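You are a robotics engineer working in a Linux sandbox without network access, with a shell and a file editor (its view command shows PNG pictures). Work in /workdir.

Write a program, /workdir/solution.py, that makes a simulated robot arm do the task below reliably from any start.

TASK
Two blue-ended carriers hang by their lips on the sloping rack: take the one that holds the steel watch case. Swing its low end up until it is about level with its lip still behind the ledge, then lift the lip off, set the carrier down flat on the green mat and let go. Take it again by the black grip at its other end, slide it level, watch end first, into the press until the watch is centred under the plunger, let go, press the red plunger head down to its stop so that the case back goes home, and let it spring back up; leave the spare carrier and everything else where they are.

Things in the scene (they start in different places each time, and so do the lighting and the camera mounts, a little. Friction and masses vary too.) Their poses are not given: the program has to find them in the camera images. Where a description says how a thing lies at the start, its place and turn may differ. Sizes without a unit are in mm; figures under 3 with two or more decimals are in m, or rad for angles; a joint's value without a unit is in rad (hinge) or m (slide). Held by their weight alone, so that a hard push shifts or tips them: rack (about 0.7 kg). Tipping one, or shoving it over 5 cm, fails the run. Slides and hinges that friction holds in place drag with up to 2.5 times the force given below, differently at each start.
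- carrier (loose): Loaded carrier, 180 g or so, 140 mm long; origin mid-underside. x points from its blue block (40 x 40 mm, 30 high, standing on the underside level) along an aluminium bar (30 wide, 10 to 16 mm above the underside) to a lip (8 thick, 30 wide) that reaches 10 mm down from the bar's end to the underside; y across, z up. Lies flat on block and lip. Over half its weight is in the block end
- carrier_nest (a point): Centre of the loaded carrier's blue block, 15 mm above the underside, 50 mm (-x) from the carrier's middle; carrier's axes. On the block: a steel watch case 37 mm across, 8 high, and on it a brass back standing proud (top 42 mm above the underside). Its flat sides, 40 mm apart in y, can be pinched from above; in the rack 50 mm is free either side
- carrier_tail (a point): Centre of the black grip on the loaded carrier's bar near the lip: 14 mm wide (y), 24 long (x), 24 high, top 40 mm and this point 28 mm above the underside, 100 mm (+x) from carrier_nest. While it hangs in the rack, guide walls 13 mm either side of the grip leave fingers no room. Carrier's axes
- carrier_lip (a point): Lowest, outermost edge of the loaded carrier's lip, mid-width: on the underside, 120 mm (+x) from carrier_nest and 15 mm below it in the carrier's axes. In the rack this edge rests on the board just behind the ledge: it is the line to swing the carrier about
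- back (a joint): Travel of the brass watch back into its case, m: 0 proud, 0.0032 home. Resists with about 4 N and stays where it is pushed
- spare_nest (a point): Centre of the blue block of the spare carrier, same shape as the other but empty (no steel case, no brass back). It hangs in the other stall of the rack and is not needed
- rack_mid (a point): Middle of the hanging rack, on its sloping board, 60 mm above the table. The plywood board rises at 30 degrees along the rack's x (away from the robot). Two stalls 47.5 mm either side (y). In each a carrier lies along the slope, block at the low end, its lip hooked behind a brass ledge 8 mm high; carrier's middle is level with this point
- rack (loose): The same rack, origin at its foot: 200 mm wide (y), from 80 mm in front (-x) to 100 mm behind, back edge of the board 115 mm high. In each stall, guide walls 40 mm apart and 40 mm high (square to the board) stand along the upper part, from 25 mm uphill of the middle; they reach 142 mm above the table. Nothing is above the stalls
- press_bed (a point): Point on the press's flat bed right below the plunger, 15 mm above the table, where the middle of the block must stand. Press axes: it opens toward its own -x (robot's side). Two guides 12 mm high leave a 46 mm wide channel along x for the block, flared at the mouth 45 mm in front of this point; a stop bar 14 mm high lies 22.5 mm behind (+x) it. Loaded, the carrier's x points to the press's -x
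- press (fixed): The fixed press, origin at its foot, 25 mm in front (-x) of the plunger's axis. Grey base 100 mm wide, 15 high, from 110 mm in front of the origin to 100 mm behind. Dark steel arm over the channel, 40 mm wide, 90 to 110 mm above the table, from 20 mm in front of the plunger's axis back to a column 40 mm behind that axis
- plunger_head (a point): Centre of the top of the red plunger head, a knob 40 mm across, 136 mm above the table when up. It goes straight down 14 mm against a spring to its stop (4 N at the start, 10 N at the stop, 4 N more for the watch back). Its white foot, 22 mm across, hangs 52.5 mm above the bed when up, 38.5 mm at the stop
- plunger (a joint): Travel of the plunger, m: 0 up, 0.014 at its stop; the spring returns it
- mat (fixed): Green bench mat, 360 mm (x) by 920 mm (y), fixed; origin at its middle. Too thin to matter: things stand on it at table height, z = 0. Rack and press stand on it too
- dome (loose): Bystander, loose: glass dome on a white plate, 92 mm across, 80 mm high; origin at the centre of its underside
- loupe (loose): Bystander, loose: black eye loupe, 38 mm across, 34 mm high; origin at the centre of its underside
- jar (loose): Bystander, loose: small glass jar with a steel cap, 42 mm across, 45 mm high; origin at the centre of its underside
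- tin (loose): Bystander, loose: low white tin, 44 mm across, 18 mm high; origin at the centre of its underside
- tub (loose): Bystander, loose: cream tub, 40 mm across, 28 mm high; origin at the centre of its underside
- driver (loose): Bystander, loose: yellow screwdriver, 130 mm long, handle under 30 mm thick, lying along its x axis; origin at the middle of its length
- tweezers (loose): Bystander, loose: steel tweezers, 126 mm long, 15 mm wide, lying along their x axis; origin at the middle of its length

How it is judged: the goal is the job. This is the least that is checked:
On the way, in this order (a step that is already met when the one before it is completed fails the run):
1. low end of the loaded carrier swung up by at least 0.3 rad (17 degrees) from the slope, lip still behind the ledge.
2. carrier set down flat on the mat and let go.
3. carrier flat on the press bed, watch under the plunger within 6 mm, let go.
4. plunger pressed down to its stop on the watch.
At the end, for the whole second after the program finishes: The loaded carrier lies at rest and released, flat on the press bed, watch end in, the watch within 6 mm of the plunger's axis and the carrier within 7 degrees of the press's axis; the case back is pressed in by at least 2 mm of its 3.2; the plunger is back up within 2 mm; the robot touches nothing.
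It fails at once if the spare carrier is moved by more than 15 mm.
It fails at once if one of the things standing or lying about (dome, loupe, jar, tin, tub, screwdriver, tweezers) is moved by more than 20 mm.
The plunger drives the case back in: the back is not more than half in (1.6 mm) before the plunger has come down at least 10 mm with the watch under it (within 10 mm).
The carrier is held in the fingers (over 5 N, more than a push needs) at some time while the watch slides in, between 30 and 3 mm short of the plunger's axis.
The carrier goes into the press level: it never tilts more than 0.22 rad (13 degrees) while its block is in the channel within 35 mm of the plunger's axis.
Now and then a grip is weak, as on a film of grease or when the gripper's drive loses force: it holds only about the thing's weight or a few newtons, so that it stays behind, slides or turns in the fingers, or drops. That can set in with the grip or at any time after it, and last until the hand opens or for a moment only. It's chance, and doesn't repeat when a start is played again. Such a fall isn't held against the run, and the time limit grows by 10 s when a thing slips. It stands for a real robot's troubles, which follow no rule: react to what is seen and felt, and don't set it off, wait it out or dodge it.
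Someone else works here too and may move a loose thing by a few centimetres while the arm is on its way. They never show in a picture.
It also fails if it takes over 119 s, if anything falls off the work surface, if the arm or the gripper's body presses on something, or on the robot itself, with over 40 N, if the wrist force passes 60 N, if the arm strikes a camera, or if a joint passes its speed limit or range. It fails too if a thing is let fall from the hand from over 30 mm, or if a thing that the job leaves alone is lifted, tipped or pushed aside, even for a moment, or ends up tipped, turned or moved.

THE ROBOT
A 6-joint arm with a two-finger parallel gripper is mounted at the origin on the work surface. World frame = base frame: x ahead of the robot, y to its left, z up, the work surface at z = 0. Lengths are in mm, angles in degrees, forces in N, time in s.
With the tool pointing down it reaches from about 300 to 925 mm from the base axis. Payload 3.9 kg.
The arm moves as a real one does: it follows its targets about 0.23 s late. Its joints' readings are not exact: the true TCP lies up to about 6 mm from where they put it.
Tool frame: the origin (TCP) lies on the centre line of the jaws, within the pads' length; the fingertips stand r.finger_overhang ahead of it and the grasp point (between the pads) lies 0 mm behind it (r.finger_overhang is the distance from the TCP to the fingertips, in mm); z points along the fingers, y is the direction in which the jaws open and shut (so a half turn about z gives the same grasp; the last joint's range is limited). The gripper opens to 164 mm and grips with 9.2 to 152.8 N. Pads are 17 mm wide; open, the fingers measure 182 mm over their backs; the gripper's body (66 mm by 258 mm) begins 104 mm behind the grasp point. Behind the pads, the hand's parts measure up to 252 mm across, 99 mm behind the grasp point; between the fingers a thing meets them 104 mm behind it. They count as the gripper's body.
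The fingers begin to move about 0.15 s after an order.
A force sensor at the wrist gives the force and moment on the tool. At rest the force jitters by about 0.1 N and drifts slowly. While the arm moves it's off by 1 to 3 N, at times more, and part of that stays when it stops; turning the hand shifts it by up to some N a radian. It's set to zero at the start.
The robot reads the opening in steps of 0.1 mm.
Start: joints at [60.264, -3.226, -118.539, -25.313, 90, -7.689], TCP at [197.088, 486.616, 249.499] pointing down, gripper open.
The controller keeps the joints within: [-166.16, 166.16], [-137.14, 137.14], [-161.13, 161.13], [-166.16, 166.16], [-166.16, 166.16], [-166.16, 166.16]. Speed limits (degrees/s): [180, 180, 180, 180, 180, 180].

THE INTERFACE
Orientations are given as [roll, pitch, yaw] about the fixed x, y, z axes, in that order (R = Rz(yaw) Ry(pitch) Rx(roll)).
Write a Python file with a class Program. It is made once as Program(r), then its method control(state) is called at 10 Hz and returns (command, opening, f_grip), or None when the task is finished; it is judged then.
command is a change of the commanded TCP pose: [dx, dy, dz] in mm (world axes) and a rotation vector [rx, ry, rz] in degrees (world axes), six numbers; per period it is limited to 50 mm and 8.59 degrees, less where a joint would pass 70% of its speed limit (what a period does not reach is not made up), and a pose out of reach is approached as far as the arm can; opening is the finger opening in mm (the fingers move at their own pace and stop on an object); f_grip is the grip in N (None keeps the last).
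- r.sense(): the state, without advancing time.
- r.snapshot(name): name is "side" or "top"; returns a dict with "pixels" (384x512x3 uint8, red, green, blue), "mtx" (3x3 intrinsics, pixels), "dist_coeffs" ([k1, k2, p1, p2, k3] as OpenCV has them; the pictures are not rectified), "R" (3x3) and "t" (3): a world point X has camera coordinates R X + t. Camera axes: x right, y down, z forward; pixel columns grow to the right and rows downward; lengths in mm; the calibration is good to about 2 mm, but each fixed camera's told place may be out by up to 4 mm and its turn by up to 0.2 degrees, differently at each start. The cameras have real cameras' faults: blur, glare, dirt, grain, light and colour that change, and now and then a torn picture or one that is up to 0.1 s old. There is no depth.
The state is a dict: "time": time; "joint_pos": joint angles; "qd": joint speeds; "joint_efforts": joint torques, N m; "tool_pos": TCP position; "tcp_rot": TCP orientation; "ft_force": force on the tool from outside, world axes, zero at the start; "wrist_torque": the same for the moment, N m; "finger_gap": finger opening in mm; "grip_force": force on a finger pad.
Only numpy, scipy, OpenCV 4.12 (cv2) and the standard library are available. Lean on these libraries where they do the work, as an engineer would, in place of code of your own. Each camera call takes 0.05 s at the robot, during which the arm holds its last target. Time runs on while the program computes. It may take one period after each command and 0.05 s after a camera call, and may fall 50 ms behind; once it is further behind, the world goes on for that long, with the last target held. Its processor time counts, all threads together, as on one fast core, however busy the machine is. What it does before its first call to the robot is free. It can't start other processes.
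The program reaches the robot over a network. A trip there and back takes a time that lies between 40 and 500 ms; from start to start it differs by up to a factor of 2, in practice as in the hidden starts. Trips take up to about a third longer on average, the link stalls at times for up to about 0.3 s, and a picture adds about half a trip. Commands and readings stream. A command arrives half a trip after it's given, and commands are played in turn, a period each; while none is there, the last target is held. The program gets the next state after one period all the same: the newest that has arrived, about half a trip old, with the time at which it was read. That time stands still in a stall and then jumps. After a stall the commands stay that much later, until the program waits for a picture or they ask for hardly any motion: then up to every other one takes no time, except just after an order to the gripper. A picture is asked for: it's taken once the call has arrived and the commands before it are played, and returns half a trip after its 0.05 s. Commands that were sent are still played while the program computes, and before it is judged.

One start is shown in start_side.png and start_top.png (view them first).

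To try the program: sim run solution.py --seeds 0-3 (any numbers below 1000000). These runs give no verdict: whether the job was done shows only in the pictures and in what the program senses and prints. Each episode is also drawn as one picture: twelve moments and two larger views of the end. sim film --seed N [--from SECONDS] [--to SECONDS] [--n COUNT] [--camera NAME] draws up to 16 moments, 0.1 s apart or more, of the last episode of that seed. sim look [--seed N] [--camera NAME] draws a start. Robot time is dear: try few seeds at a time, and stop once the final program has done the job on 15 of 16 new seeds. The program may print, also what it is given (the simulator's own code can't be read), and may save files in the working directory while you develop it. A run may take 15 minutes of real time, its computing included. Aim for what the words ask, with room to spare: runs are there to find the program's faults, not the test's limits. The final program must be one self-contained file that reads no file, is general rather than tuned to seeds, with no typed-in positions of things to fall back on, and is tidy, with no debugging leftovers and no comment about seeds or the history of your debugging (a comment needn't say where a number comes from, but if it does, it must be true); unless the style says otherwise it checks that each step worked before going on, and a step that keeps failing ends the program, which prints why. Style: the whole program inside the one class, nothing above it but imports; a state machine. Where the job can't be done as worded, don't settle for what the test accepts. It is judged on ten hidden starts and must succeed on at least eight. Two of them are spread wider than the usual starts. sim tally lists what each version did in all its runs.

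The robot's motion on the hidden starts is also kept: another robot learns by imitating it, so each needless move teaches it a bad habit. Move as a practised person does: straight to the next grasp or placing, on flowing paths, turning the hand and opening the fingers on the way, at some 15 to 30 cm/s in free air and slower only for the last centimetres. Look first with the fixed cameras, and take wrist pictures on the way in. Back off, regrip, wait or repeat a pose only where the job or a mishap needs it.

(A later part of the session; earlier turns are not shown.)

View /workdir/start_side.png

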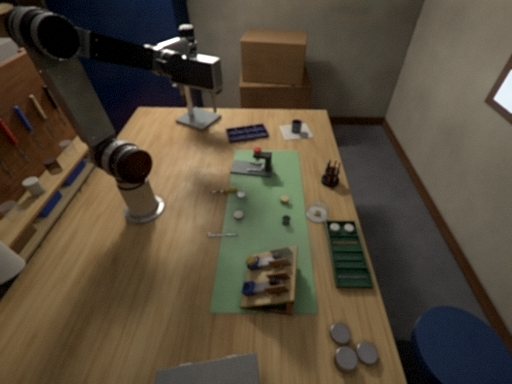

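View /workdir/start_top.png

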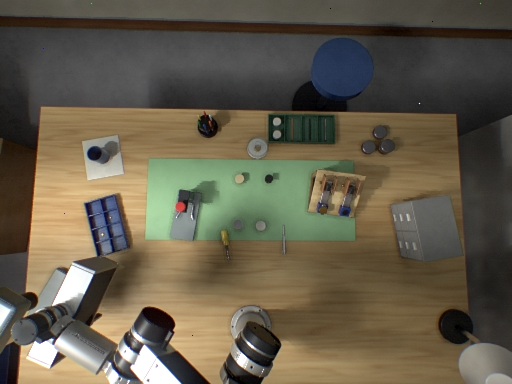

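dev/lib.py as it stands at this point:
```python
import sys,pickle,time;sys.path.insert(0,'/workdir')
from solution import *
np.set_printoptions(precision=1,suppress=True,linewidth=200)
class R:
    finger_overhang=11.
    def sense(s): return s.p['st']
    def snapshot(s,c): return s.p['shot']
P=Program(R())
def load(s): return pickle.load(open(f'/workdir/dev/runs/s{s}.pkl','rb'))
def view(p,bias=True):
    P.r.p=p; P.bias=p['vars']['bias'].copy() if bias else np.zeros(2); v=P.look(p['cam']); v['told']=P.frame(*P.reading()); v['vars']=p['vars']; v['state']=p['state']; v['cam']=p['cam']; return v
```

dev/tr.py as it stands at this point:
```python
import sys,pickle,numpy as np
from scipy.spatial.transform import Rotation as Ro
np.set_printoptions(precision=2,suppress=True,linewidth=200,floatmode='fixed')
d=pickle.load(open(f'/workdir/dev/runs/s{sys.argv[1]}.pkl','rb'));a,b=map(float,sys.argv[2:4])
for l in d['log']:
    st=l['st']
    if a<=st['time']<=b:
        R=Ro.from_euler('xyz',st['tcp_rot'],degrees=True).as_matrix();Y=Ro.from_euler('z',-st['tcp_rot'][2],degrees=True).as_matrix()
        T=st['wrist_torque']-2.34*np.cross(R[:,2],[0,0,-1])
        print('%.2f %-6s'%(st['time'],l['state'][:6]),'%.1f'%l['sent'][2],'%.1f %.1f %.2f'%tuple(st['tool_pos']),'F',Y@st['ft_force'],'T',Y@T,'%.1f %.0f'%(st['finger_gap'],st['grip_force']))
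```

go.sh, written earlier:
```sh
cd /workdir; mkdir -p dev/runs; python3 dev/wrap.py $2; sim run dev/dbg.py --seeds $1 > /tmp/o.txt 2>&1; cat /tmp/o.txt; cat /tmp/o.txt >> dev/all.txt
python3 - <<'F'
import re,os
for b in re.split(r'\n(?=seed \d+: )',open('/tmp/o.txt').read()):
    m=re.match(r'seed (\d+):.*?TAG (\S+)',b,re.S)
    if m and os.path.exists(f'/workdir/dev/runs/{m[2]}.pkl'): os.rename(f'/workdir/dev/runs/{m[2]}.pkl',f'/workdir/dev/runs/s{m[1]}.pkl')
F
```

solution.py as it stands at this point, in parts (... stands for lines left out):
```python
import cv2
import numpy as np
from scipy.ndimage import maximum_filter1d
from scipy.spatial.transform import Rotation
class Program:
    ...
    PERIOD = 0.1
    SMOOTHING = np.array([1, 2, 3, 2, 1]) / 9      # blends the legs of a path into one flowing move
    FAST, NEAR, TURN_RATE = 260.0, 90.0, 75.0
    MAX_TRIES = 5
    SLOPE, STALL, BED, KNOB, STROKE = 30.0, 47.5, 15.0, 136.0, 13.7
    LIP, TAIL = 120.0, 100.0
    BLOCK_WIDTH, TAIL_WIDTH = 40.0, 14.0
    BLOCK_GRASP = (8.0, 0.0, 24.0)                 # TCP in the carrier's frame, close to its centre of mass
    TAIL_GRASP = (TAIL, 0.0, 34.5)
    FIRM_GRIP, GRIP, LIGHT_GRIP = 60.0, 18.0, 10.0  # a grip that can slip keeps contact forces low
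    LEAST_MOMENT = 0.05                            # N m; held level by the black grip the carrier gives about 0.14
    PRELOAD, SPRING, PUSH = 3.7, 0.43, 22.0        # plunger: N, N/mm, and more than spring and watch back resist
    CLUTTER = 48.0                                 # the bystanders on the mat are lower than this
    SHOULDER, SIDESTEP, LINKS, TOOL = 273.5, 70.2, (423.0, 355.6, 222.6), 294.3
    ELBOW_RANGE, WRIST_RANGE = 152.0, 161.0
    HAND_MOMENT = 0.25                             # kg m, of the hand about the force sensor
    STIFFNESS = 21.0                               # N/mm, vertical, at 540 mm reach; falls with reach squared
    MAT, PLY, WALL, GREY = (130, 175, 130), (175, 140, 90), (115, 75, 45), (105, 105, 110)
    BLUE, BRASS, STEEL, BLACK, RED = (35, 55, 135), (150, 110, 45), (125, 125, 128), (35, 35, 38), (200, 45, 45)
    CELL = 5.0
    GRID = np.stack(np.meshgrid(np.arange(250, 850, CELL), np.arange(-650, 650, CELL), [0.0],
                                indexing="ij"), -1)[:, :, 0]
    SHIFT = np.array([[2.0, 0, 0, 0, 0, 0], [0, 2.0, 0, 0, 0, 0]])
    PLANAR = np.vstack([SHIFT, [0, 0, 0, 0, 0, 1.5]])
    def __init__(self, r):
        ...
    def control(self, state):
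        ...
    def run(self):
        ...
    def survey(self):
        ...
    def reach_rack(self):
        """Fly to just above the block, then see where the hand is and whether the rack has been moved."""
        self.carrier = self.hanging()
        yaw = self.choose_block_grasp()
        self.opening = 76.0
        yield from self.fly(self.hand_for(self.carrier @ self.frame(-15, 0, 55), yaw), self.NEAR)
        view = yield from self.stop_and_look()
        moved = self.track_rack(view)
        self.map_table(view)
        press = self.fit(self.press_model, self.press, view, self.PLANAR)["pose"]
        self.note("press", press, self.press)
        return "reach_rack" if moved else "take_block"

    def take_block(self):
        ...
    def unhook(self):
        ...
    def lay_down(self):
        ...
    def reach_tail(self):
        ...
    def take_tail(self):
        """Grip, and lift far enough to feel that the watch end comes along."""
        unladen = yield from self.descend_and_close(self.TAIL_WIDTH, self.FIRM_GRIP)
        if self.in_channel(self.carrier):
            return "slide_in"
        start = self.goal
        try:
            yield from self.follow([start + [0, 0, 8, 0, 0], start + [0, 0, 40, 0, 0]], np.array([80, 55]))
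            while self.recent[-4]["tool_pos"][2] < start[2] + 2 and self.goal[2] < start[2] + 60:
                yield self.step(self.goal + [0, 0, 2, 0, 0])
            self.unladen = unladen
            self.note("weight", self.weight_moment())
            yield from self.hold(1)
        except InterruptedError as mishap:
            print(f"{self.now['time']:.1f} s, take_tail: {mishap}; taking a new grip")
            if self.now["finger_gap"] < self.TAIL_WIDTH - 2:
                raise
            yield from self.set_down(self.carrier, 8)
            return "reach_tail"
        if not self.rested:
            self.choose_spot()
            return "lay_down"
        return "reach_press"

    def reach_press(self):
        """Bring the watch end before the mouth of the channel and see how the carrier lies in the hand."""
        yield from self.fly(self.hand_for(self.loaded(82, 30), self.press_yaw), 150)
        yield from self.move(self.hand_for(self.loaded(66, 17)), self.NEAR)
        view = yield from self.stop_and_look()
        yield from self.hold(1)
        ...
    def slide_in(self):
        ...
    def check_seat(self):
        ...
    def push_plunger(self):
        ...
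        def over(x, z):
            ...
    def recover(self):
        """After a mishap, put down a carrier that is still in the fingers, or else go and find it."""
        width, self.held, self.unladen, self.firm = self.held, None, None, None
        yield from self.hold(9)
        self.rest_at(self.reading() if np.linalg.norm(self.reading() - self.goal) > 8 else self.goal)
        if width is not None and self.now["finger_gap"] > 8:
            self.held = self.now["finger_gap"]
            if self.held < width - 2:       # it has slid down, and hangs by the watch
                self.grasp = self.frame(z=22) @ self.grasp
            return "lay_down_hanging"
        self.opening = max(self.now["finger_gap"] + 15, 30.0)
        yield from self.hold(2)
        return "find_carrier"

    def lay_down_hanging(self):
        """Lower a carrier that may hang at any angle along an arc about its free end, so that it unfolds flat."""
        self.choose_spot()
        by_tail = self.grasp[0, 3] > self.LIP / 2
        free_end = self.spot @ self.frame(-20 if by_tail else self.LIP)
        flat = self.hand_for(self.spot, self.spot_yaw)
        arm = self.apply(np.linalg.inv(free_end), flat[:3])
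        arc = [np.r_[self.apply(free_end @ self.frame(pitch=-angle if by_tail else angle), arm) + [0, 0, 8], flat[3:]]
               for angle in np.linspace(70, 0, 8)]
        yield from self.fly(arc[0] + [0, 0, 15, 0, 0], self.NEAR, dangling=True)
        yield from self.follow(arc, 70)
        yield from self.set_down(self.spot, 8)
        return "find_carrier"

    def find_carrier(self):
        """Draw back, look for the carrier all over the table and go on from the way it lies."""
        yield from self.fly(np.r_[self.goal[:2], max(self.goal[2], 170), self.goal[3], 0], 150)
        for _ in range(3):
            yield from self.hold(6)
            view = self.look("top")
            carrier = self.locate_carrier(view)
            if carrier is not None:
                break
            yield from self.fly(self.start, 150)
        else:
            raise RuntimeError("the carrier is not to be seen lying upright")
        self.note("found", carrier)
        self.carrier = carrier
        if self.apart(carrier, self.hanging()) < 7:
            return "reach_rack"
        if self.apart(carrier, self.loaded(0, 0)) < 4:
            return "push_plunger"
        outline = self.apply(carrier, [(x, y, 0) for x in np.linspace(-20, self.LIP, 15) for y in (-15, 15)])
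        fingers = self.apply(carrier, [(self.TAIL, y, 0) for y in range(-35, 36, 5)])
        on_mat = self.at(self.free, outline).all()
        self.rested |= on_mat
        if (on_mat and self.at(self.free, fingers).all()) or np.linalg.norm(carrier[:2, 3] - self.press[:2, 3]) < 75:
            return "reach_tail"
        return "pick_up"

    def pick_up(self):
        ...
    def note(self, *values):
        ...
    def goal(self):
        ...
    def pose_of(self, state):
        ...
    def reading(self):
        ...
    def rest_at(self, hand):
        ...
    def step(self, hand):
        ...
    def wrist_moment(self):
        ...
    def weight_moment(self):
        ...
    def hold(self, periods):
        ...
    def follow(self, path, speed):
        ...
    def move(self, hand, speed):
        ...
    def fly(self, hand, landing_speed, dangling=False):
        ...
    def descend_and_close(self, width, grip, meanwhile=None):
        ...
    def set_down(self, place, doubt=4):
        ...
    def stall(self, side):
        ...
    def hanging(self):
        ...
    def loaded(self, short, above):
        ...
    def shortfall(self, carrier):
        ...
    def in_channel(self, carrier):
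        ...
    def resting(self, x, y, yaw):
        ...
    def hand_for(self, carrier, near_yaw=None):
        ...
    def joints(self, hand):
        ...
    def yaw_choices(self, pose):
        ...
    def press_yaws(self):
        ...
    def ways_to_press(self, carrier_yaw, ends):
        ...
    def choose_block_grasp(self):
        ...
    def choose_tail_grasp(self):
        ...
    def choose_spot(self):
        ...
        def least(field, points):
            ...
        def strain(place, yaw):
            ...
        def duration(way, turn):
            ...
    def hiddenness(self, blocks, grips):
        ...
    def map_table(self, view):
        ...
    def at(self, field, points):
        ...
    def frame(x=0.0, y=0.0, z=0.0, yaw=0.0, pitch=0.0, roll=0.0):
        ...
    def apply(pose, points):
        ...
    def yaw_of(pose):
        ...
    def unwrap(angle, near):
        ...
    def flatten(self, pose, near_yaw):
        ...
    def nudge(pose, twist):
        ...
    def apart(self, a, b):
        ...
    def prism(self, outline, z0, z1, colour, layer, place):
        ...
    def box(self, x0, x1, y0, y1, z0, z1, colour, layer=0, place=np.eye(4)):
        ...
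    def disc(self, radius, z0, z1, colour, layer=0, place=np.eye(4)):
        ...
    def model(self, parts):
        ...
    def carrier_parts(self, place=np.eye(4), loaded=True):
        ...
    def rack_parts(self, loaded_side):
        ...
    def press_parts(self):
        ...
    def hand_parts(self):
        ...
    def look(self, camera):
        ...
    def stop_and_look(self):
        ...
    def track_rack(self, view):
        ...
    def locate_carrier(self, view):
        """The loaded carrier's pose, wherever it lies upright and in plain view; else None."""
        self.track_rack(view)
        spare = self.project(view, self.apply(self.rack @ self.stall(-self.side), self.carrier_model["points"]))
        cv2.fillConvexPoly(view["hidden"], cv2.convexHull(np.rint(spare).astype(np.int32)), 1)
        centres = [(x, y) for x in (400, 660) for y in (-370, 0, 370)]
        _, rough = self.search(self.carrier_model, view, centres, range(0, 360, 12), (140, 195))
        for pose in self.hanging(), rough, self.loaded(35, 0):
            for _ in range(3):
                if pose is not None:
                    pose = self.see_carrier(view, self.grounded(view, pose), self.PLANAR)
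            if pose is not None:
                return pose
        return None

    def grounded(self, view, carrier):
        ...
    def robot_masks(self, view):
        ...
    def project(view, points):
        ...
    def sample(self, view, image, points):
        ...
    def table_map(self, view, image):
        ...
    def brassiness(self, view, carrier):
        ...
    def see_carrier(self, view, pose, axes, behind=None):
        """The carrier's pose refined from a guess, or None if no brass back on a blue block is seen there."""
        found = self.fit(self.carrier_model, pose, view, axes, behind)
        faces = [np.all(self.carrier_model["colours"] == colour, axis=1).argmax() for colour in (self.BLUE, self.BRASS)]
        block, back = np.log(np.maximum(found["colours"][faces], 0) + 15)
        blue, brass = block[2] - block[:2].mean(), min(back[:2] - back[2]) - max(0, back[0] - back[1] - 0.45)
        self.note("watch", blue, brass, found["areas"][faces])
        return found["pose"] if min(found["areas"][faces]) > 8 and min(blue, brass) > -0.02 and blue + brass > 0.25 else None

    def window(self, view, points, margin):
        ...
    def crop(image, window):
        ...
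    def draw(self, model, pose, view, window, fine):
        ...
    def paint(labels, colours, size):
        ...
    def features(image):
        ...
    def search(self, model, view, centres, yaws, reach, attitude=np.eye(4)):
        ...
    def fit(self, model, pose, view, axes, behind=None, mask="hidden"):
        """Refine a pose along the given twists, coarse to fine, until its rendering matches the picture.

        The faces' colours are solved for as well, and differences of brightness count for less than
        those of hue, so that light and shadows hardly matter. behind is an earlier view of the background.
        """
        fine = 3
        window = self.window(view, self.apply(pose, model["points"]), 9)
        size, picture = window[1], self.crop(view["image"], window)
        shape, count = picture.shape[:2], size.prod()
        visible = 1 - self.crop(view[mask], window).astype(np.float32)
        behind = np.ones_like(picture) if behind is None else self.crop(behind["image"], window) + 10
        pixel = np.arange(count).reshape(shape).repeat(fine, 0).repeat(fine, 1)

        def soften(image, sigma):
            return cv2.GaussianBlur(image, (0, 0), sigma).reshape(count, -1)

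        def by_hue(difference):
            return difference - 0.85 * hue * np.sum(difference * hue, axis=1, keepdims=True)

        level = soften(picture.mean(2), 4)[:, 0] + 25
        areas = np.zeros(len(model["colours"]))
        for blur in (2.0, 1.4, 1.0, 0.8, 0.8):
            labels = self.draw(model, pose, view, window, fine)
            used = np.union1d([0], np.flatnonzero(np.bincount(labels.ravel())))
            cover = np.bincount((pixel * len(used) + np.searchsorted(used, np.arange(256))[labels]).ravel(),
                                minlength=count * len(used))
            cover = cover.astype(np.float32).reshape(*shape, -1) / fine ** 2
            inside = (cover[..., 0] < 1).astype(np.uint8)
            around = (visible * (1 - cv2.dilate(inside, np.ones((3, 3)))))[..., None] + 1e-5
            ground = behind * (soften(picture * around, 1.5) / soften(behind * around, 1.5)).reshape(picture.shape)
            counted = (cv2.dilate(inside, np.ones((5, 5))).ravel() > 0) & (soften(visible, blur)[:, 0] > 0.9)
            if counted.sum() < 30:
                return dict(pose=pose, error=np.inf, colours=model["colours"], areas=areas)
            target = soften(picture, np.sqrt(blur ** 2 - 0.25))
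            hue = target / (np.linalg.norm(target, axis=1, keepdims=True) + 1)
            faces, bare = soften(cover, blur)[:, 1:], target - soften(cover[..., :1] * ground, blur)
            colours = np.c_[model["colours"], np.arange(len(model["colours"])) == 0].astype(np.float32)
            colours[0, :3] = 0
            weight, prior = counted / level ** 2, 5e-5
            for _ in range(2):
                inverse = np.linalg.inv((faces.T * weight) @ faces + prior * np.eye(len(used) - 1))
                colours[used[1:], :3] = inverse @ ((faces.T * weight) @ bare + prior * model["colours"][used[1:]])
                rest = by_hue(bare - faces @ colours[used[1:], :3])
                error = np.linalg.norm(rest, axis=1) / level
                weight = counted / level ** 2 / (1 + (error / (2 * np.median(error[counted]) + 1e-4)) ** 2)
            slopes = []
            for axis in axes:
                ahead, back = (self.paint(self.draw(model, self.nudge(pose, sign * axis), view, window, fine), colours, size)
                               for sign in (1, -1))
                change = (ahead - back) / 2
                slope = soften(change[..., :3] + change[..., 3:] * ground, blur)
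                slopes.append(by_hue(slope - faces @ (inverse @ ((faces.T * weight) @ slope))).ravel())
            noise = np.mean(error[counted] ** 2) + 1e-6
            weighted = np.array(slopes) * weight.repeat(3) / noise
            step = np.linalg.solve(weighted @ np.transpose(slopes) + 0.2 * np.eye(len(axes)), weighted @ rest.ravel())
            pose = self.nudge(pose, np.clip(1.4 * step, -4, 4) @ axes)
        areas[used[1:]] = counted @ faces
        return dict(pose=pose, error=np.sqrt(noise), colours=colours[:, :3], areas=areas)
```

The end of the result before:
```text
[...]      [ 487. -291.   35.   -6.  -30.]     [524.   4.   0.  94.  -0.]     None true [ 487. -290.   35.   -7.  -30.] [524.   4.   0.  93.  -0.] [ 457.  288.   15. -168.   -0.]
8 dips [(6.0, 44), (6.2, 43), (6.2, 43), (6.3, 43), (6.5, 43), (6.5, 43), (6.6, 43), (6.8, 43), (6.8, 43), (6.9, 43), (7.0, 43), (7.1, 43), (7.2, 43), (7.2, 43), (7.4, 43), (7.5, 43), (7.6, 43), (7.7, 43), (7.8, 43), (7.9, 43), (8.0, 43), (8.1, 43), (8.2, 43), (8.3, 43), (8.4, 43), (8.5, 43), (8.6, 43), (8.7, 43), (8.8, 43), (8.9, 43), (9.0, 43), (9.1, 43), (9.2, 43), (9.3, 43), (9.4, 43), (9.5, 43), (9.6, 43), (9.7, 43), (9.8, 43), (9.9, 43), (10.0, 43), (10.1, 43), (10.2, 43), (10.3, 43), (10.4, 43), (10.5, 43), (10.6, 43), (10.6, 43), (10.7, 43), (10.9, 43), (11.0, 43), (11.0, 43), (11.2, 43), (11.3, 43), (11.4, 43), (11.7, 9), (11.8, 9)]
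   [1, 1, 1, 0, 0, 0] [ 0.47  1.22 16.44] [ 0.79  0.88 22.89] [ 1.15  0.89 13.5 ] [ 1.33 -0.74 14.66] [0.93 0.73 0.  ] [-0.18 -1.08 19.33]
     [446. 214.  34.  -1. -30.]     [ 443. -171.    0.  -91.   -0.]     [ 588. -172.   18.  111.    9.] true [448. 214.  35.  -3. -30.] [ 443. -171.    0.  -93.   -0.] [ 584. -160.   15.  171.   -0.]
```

```bash
cd /workdir; python3 - <<'E'
s=open('solution.py').read()
def rep(a,b):
    global s
    assert a in s,a
    s=s.replace(a,b)
def between(a,b,new):
    global s
    i=s.index(a);j=s.index(b,i); s=s[:i]+new+s[j:]
rep('''prior * model["colours"][used[1:]])''','''prior * greys[used[1:]])''')
rep('''        areas = np.zeros(len(model["colours"]))
''','''        areas, greys = np.zeros(len(model["colours"])), model["colours"].mean(1, keepdims=True)
''')
rep("min(blue, brass) > -0.02 and blue + brass > 0.25","blue > 0.04 and brass > 0.1")
rep('''        yield from self.set_down(self.spot, 8)
        return "find_carrier"''','''        yield from self.set_down(self.spot, 8)
        return "reach_tail"''')
between("        yield from self.fly(np.r_[self.goal[:2], max(self.goal[2], 170)","        self.note(\"found\"",'''        bearing = np.arctan2(self.mishap_at[1], self.mishap_at[0])
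        for lookout in bearing - np.copysign(0.7, bearing), bearing + np.copysign(0.7, bearing), None:
            if lookout is None or abs(lookout) > 1:
                yield from self.fly(self.start, 150)
            else:
                yield from self.fly(np.r_[480 * np.cos(lookout), 480 * np.sin(lookout), 200, np.degrees(lookout), 0], 150)
            yield from self.hold(6)
            view = self.look("top")
            carrier = self.locate_carrier(view)
            if carrier is not None:
                break
        else:
            raise RuntimeError("the carrier is not to be seen lying upright")
''')
rep('''        yield from self.hold(9)
''','''        self.mishap_at = self.reading()
        yield from self.hold(9)
''')
rep('''            if pose is not None:
                return pose
        return None
''','''            if pose is not None and self.sample(view, robot, self.apply(pose, [self.carrier_model["points"]])).mean() < 0.1:
                return pose
        return None
''')
rep('''        self.track_rack(view)
        spare =''','''        robot = view["hidden"].copy()
        if self.sample(view, robot, self.apply(self.rack, [self.rack_models[1]["points"]])).mean() < 0.3:
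            self.track_rack(view)
        spare =''')
open('solution.py','w').write(s)
E
cat > dev/t11.py <<'E'
from lib import *
np.set_printoptions(precision=2)
for s in range(9):
    D=load(s);d=D['pics'];v=[view(p) for p in d]; out=[]
    P.note=lambda *a: out.append(np.r_[a[1],a[2]]) if a[0]=='watch' else None
    P.first=v[0]
    for k in('rack','press'): setattr(P,k,d[1]['vars'][k])
    P.side=int(d[1]['vars']['side'])
    r=[P.see_carrier(v[0],P.hanging(),P.PLANAR),P.see_carrier(v[2],d[3]['vars']['carrier'],P.PLANAR,v[0]),P.see_carrier(v[3],P.loaded(66,17),P.SHIFT,v[0]),P.see_carrier(v[0],P.rack@P.stall(-P.side),P.PLANAR),P.see_carrier(v[3],d[3]['vars']['carrier'],P.PLANAR,v[0]),P.see_carrier(v[0],P.loaded(35,0),P.PLANAR),P.see_carrier(v[3],P.hanging(),P.PLANAR)]
    print('  ',[int(x is not None) for x in r],*out,(r[2]-P.loaded(66,17))[:2,3])
E
cd dev; OPENBLAS_NUM_THREADS=1 python3 t11.py; mkdir -p runs1; cp runs/* runs1/
cat > inj.py <<'E'

PLAN={'-9.539':('unhook',14,99,'drop'),'9.530':('lay_down',9,99,'drop'),'-22.066':('take_tail',14,14,'weak'),'2.788':('reach_press',3,99,'drop'),
      '2.420':('reach_press',0,3,'weak'),'-2.956':('lay_down',2,3,'weak'),'-18.406':('slide_in',3,99,'drop'),'-2.273':('unhook',0,0,'none')}
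Logged=Program
class Program(Logged):
    n=0;phase=0
    def control(s,st):
        out=super().control(st)
        if out is None: return None
        state,at,dur,kind=PLAN[s.tag]
        if s.phase==0 and s.state==state:
            s.n+=1
            if s.n>at and s.held: s.phase=1;s.n=0;s.w=s.held;print('INJECT',kind,st['time'])
        if s.phase==1:
            s.n+=1
            if s.n>dur or s.opening>0: s.phase=2
            elif kind=='drop' and s.n<5: return out[0],s.w+3,9.2
            elif kind=='weak': return out[0],s.w+0.1,9.2
        return out
E
cd ..; bash dev/go.sh 0-3 dev/inj.py | grep -v -e printed -e TAG
```

```text
   [0, 0, 1, 0, 0, 0, 0] [-0.04  0.31] [-0.03  0.3 ] [0.26 0.52] [ 0.28 -0.15] [-0.12 -0.01] [ 0.06 -0.06] [-0.23  0.25] [ 1.32 -0.09]
   [1, 1, 1, 0, 0, 0, 0] [0.39 0.55] [0.25 0.43] [0.4  0.36] [ 0.66 -0.55] [-0.12 -0.01] [ 0.13 -0.12] [-0.41  0.38] [2.7  0.64]
   [1, 1, 1, 0, 0, 0, 0] [0.18 0.9 ] [0.57 0.59] [0.32 0.59] [ 0.63 -0.53] [-0.15 -0.02] [ 0.05 -0.11] [-0.32  0.28] [ 0.09 -4.08]
   [1, 1, 1, 0, 0, 0, 0] [0.44 0.72] [0.15 0.5 ] [0.16 0.5 ] [ 0.7  -0.51] [-0.16  0.01] [-0.04  0.  ] [-0.47  0.37] [ 0.03 -1.06]
   [1, 1, 1, 0, 0, 0, 0] [0.05 0.71] [0.2 0.6] [0.32 0.58] [ 0.3  -0.22] [-0.13 -0.01] [ 0.09 -0.09] [-0.41  0.38] [ 0.8  -1.16]
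   [1, 1, 1, 0, 0, 0, 0] [0.26 0.39] [0.24 0.47] [0.3  0.52] [ 0.37 -0.34] [-0.13 -0.  ] [ 0.11 -0.09] [-0.31  0.28] [0.35 0.83]
   [1, 1, 1, 0, 0, 0, 0] [0.07 0.45] [0.28 0.59] [0.39 0.69] [ 0.49 -0.32] [-0.14  0.01] [ 0.11 -0.1 ] [-0.26  0.24] [0.13 0.44]
   [1, 1, 1, 0, 0, 0, 0] [0.33 0.7 ] [0.11 0.54] [0.21 0.48] [ 0.7  -0.49] [-0.13 -0.01] [ 0.06 -0.05] [-0.36  0.31] [4.1 2. ]
   [1, 1, 1, 0, 0, 0, 0] [0.26 1.19] [0.65 0.85] [0.7  0.83] [ 1.08 -0.82] [0.93 0.73] [ 0.13 -0.09] [-0.35  0.29] [ 0.18 -3.26]
seed 0: ran (19.41 s, 1.91 s of it while the program computed)
  peaks (forces smoothed over 0.04 s; joint_speed as a share of its limit): {'wrist_N': 5.56, 'joint_speed': 0.36}
        survey 0.675 0.901 46.7 -13.2
    0.0 reach_rack [199.2 485.2 247.9  67.3  -0.2]
        hand [ 3.9 -0.4] [ 3.9 -0.4] 0.0645 [-0.6  0.6  0.9  0.2  0. ]
        rack 0.654 [562.2 286.4   0.  -13.9  -0. ] [566.6 286.5   0.  -13.9  -0. ]
        rack fit [567.  286.8   0.  -13.7  -0. ]
        press [ 594.6 -369.9    0.     7.3   -0. ] [ 594.6 -370.     0.     7.3   -0. ]
    2.7 take_block [496.4 353.3  99.3 -13.9 -30. ]
        spot 3.51 [570.  -20.    0.  -93.9  -0. ] -93.9
    5.6 unhook [530.9 344.3  60.4 -13.9 -29.7]
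    INJECT drop 7.075
    7.6 s, unhook: the grip has weakened
    7.6 recover [510.3 349.3 156.4 -13.9   0. ]
    8.7 find_carrier [499.4 349.2 163.3 -13.8   0. ]
        rack 0.642 [566.6 286.5   0.  -13.9  -0. ] [566.6 286.5   0.  -13.9  -0. ]
        watch -0.0333 0.314 [15.9 31.2]
        watch -0.21 -0.436 [17.9 34.6]
        watch 0.0554 -0.063 [20.3 35.2]
        rack 0.672 [566.6 286.5   0.  -13.9  -0. ] [566.6 286.5   0.  -13.9  -0. ]
        watch -0.0387 0.312 [16. 31.]
        watch -0.255 -0.438 [19.8 34. ]
        watch 0.0564 -0.0645 [21.4 35.3]
        rack 0.672 [566.6 286.5   0.  -13.9  -0. ] [566.6 286.5   0.  -13.9  -0. ]
        watch -0.0343 0.314 [15.2 31.2]
        watch -0.255 -0.435 [19.8 34.3]
        watch 0.0571 -0.0642 [21.  35.3]
    Giving up in find_carrier: the carrier is not to be seen lying upright
seed 1: ran (22.45 s, 1.84 s of it while the program computed)
  peaks (forces smoothed over 0.04 s; joint_speed as a share of its limit): {'wrist_N': 6.18, 'joint_speed': 0.47}
        survey 0.706 0.658 -17.1 46.2
    0.0 reach_rack [197.6 483.6 248.5  67.8  -0. ]
        hand [-7.1  6.6] [-7.1  6.6] 0.0369 [-0.   1.3  0.7  0.1 -0. ]
        rack 0.791 [ 486.1 -211.5    0.    13.    -0. ] [ 486.1 -211.5    0.    13.    -0. ]
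        press [494.2 405.4   0.   -2.8  -0. ] [494.4 405.3   0.   -3.   -0. ]
    4.8 take_block [ 404.  -271.1   99.4   13.   -25. ]
        spot 3.42 [480.  70.   0.  93.  -0.] 93
    8.0 unhook [ 449.5 -268.7   60.4   13.   -24.7]
    10.0 lay_down [ 419.4 -274.3  163.4   13.3    5. ]
    INJECT drop 10.8583
    11.5 s, lay_down: the grip has weakened
    11.5 recover [473.5  47.5 103.5  86.1   5. ]
    12.6 find_carrier [473.7  43.7 109.1  84.2   4.8]
        rack 0.727 [ 486.1 -211.5    0.    13.    -0. ] [ 486.1 -211.5    0.    13.    -0. ]
        watch -0.395 0.363 [15.  30.7]
        watch -0.274 -0.568 [16.  34.6]
        watch 0.93 0.734 [0. 0.]
        rack 0.726 [ 486.1 -211.5    0.    13.    -0. ] [ 486.1 -211.5    0.    13.    -0. ]
        watch -0.404 0.365 [15.  31.1]
        watch -0.136 -0.456 [19.7 34.3]
        watch 0.0944 -0.122 [20.2 34.8]
        rack 0.727 [ 486.1 -211.5    0.    13.    -0. ] [ 486.1 -211.5    0.    13.    -0. ]
        watch -0.406 0.366 [16.  31.2]
        watch -0.139 -0.463 [19.6 34.3]
        watch 0.0951 -0.121 [20.1 35. ]
    Giving up in find_carrier: the carrier is not to be seen lying upright
seed 2: stopped at 18.03 s: the force at the wrist passed 60 N (18.03 s, 0.44 s of it while the program computed)
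  peaks (forces smoothed over 0.04 s; joint_speed as a share of its limit): {'wrist_N': 60.45, 'joint_speed': 0.38}
        survey 0.619 0.915 -26.1 85.9
    0.0 reach_rack [198.6 484.1 248.   67.4  -0. ]
        hand [ 2.6 -0.8] [ 2.6 -0.8] 0.0708 [-0.1  0.6  0.6  0.1 -0. ]
        rack 0.71 [544.1 203.8   0.  -12.3  -0. ] [544.1 203.8   0.  -12.3  -0. ]
        press [ 529.9 -250.6    0.   -15.8   -0. ] [ 529.6 -250.8    0.   -15.8   -0. ]
    3.0 take_block [450.5 175.3  99.3 -12.3 -15. ]
        spot 2.91 [520.   10.    0.  -82.3  -0. ] -82.3
    6.2 unhook [486.5 167.7  60.4 -12.3 -14.7]
    8.2 lay_down [456.4 173.6 163.4 -12.7  15. ]
        down 1.33 -1.7
    11.6 reach_tail [521.1   2.1  23.9 -82.3  15. ]
        hand [-0.6  0.2] [ 2.  -0.6] 0.0382 [ 0.6  1.1  0.9 -0.   0.1]
        watch 0.375 0.608 [23.  33.7]
        carrier [519.6   7.1   0.  -78.7  -0. ] [520.   10.    0.  -82.3  -0. ]
    12.9 take_tail [532.7 -89.2  64.7 -82.3   0. ]
    INJECT weak 15.5417
    16.2 s, take_tail: the grip has weakened; taking a new grip
seed 3: ran (44.17 s, 0.93 s of it while the program computed)
  peaks (forces smoothed over 0.04 s; joint_speed as a share of its limit): {'wrist_N': 37.54, 'joint_speed': 0.37}
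        survey 0.816 0.681 59.4 -20
    0.0 reach_rack [197.6 483.5 248.4  67.7   0. ]
        hand [1.1 4. ] [1.1 4. ] 0.0516 [ 0.2  2.1  0.7  0.1 -0. ]
        rack 0.713 [ 470.1 -244.8    0.     2.3   -0. ] [ 470.1 -244.8    0.     2.3   -0. ]
        press [667.9 212.    0.  -11.4  -0. ] [667.7 212.    0.  -11.4  -0. ]
    4.3 take_block [ 381.4 -197.    99.3    2.3   -5. ]
        spot 2.84 [520.   10.    0.   82.3  -0. ] 82.3
    7.1 unhook [ 419.7 -199.3   60.4    2.3   -4.7]
    9.1 lay_down [ 389.1 -199.6  163.4    2.6   25. ]
        down 2.49 -1.3
    12.1 reach_tail [521.1  17.9  24.3  82.3  25. ]
        hand [-0.7 -9.6] [ 0.3 -5.6] 0.0255 [ 0.5 -0.1  1.2  0.   0.1]
        watch 0.135 0.499 [25.3 33.3]
        carrier [517.6   4.7   0.   81.1  -0. ] [520.   10.    0.   82.3  -0. ]
    13.4 take_tail [532.5  99.9  64.8  82.3   0. ]
        weight 0.145
    17.4 reach_press [530.6 105.2  84.2  83.1   0. ]
    INJECT drop 17.725
    18.3 s, reach_press: the grip has weakened
    18.3 recover [503.5 198.9  94.5 139.2   0. ]
    19.4 find_carrier [502.8 201.6  96.8 140.9   0. ]
        watch 0.93 0.734 [0. 0.]
        watch 0.16 0.505 [22.9 33. ]
        watch 0.163 0.499 [22.1 33.9]
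        watch 0.148 0.502 [21.9 33.8]
        found [523.4  46.2   0.   91.8  -0. ]
    22.3 reach_tail [ 421.8 -229.   200.   -28.5    0. ]
        hand [-0.6 -5.7] [ -0.3 -11.3] 0.0341 [-3.8  7.7 -1.   5.7 -0.1]
        watch 0.117 0.493 [21.8 32.9]
        carrier [524.2  46.1   0.   92.4  -0. ] [523.4  46.2   0.   91.8  -0. ]
    25.8 take_tail [516.4 147.9  63.9 -83.1  -0. ]
        weight 0.185
    29.8 reach_press [520.8 146.5  86.5 -87.8   0. ]
        hand [-0.2  5.6] [-0.5 -5.7] 0.0691 [ 0.4  1.2 -0.1 -0.1 -0. ]
        watch 0.132 0.503 [20.8 34.2]
        held [608.4 229.4  32.  168.6  -0. ] [602.9 230.6  32.  168.6  -0. ] 0.222
    32.7 slide_in [504.9 250.2  66.  -11.4   0. ]
        down 0.222 -1.7
    36.0 check_seat [563.7 233.   49.1 -11.4   0. ]
        seat 1 1.05 1.07
    37.0 push_plunger [564.6 232.9  72.2 -11.4   0. ]
        pressed 150 14.4 23.6
    Done: the case back is pressed home.
    42.4 done [667.7 212.  182.  -11.4   0. ]
seed 0 drawn, picture: /workdir/pics/film_27_0.png
seed 1 drawn, picture: /workdir/pics/film_27_1.png
seed 2 drawn, picture: /workdir/pics/film_27_2.png
seed 3 drawn, picture: /workdir/pics/film_27_3.png
4 run
```

```bash
cd /workdir; python3 dev/tr.py 2 15.3 18.1 | cut -c1-115; sim film --seed 1 --from 11.0 --to 12.1 --n 12 --camera side; python3 - <<'E'
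import pickle,cv2,numpy as np
T=[pickle.load(open(f'/workdir/dev/runs/s{s}.pkl','rb'))['pics'][k]['shot']['pixels'][130:270,130:390,::-1] for s,k in((0,2),(1,2),(1,4),(3,3))]
T=[cv2.resize(t,None,fx=3.5,fy=3.5,interpolation=cv2.INTER_CUBIC) for t in T]
cv2.imwrite('/tmp/a.png',np.vstack([np.hstack(T[:2]),np.hstack(T[2:])]))
E
```

View /tmp/a.png

```text
15.32 take_t 34.5 531.2 -91.1 35.64 F [-0.14 -0.64  0.17] T [ 0.01 -0.04  0.01] 45.0 0
15.41 take_t 34.5 531.2 -91.1 35.30 F [-0.04 -0.37  0.26] T [ 0.01 -0.03 -0.00] 32.6 0
15.51 take_t 34.5 531.3 -91.1 35.20 F [-0.18 -0.35  0.44] T [ 0.03 -0.04  0.00] 18.0 0
15.54 take_t 35.4 531.3 -91.1 35.19 F [-0.29  0.89  1.96] T [ 0.43 -0.05 -0.12] 13.7 61
15.63 take_t 37.7 531.3 -91.2 35.20 F [-0.78 -1.41  2.47] T [-0.19  0.11  0.03] 13.6 60
15.80 take_t 42.1 531.4 -91.2 35.17 F [-0.69 -1.39  3.44] T [-0.21  0.10  0.04] 13.6 60
15.88 take_t 47.4 531.4 -91.2 35.16 F [-0.79 -1.71  3.93] T [-0.25  0.12  0.03] 13.6 60
15.96 take_t 53.1 531.4 -91.2 35.17 F [-0.93 -1.81  4.70] T [-0.33  0.14  0.03] 13.6 60
16.10 take_t 58.4 531.4 -91.2 35.19 F [-0.86 -1.92  5.41] T [-0.31  0.13  0.02] 13.6 60
16.20 take_t 62.8 531.3 -91.2 35.07 F [-0.28 -0.46  3.85] T [ 0.04  0.01 -0.03] 13.9 9
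16.31 take_t 65.1 531.3 -91.2 35.06 F [-0.28 -0.53  3.98] T [ 0.05  0.01 -0.03] 13.9 9
16.42 take_t 64.3 530.9 -91.0 35.16 F [ 0.19 -0.13 -0.38] T [ 0.09 -0.08 -0.02] 14.0 4
16.52 take_t 61.5 530.0 -90.8 36.47 F [ 0.31 -0.05 -0.99] T [ 0.08 -0.03 -0.02] 14.2 1
16.60 take_t 57.7 529.8 -90.7 39.12 F [-0.08 -0.72 -1.07] T [ 0.03  0.02 -0.01] 14.2 1
16.70 take_t 53.9 530.4 -90.9 43.97 F [ 0.15 -1.03 -0.16] T [-0.00 -0.03 -0.00] 14.2 0
16.72 take_t 50.1 530.5 -90.9 44.87 F [ 0.49 -0.96 -0.30] T [-0.01 -0.03  0.02] 14.2 0
16.79 take_t 46.7 530.8 -91.0 48.90 F [ 0.45 -0.96 -0.40] T [-0.01 -0.02  0.01] 14.2 0
17.00 take_t 44.0 531.2 -91.2 59.40 F [ 0.51  0.03 -0.33] T [ 0.04 -0.03  0.01] 14.2 0
17.07 take_t 42.4 531.3 -91.2 62.00 F [-0.22 -0.06  0.40] T [ 0.02 -0.03  0.01] 14.2 0
17.18 take_t 41.5 531.3 -91.2 63.60 F [ 0.11 -0.84  0.23] T [ 0.02 -0.03 -0.00] 14.2 0
17.32 take_t 41.0 531.7 -91.3 63.07 F [-0.38 -0.54  0.27] T [ 0.01 -0.03  0.00] 14.2 0
17.37 take_t 40.5 532.1 -91.4 62.24 F [-0.60 -0.14  0.51] T [ 0.05 -0.04 -0.01] 14.2 0
17.42 take_t 40.0 532.2 -91.4 60.89 F [-0.12 -0.35  0.17] T [ 0.05 -0.03  0.01] 14.2 0
picture: /workdir/pics/part_0_1.png
```

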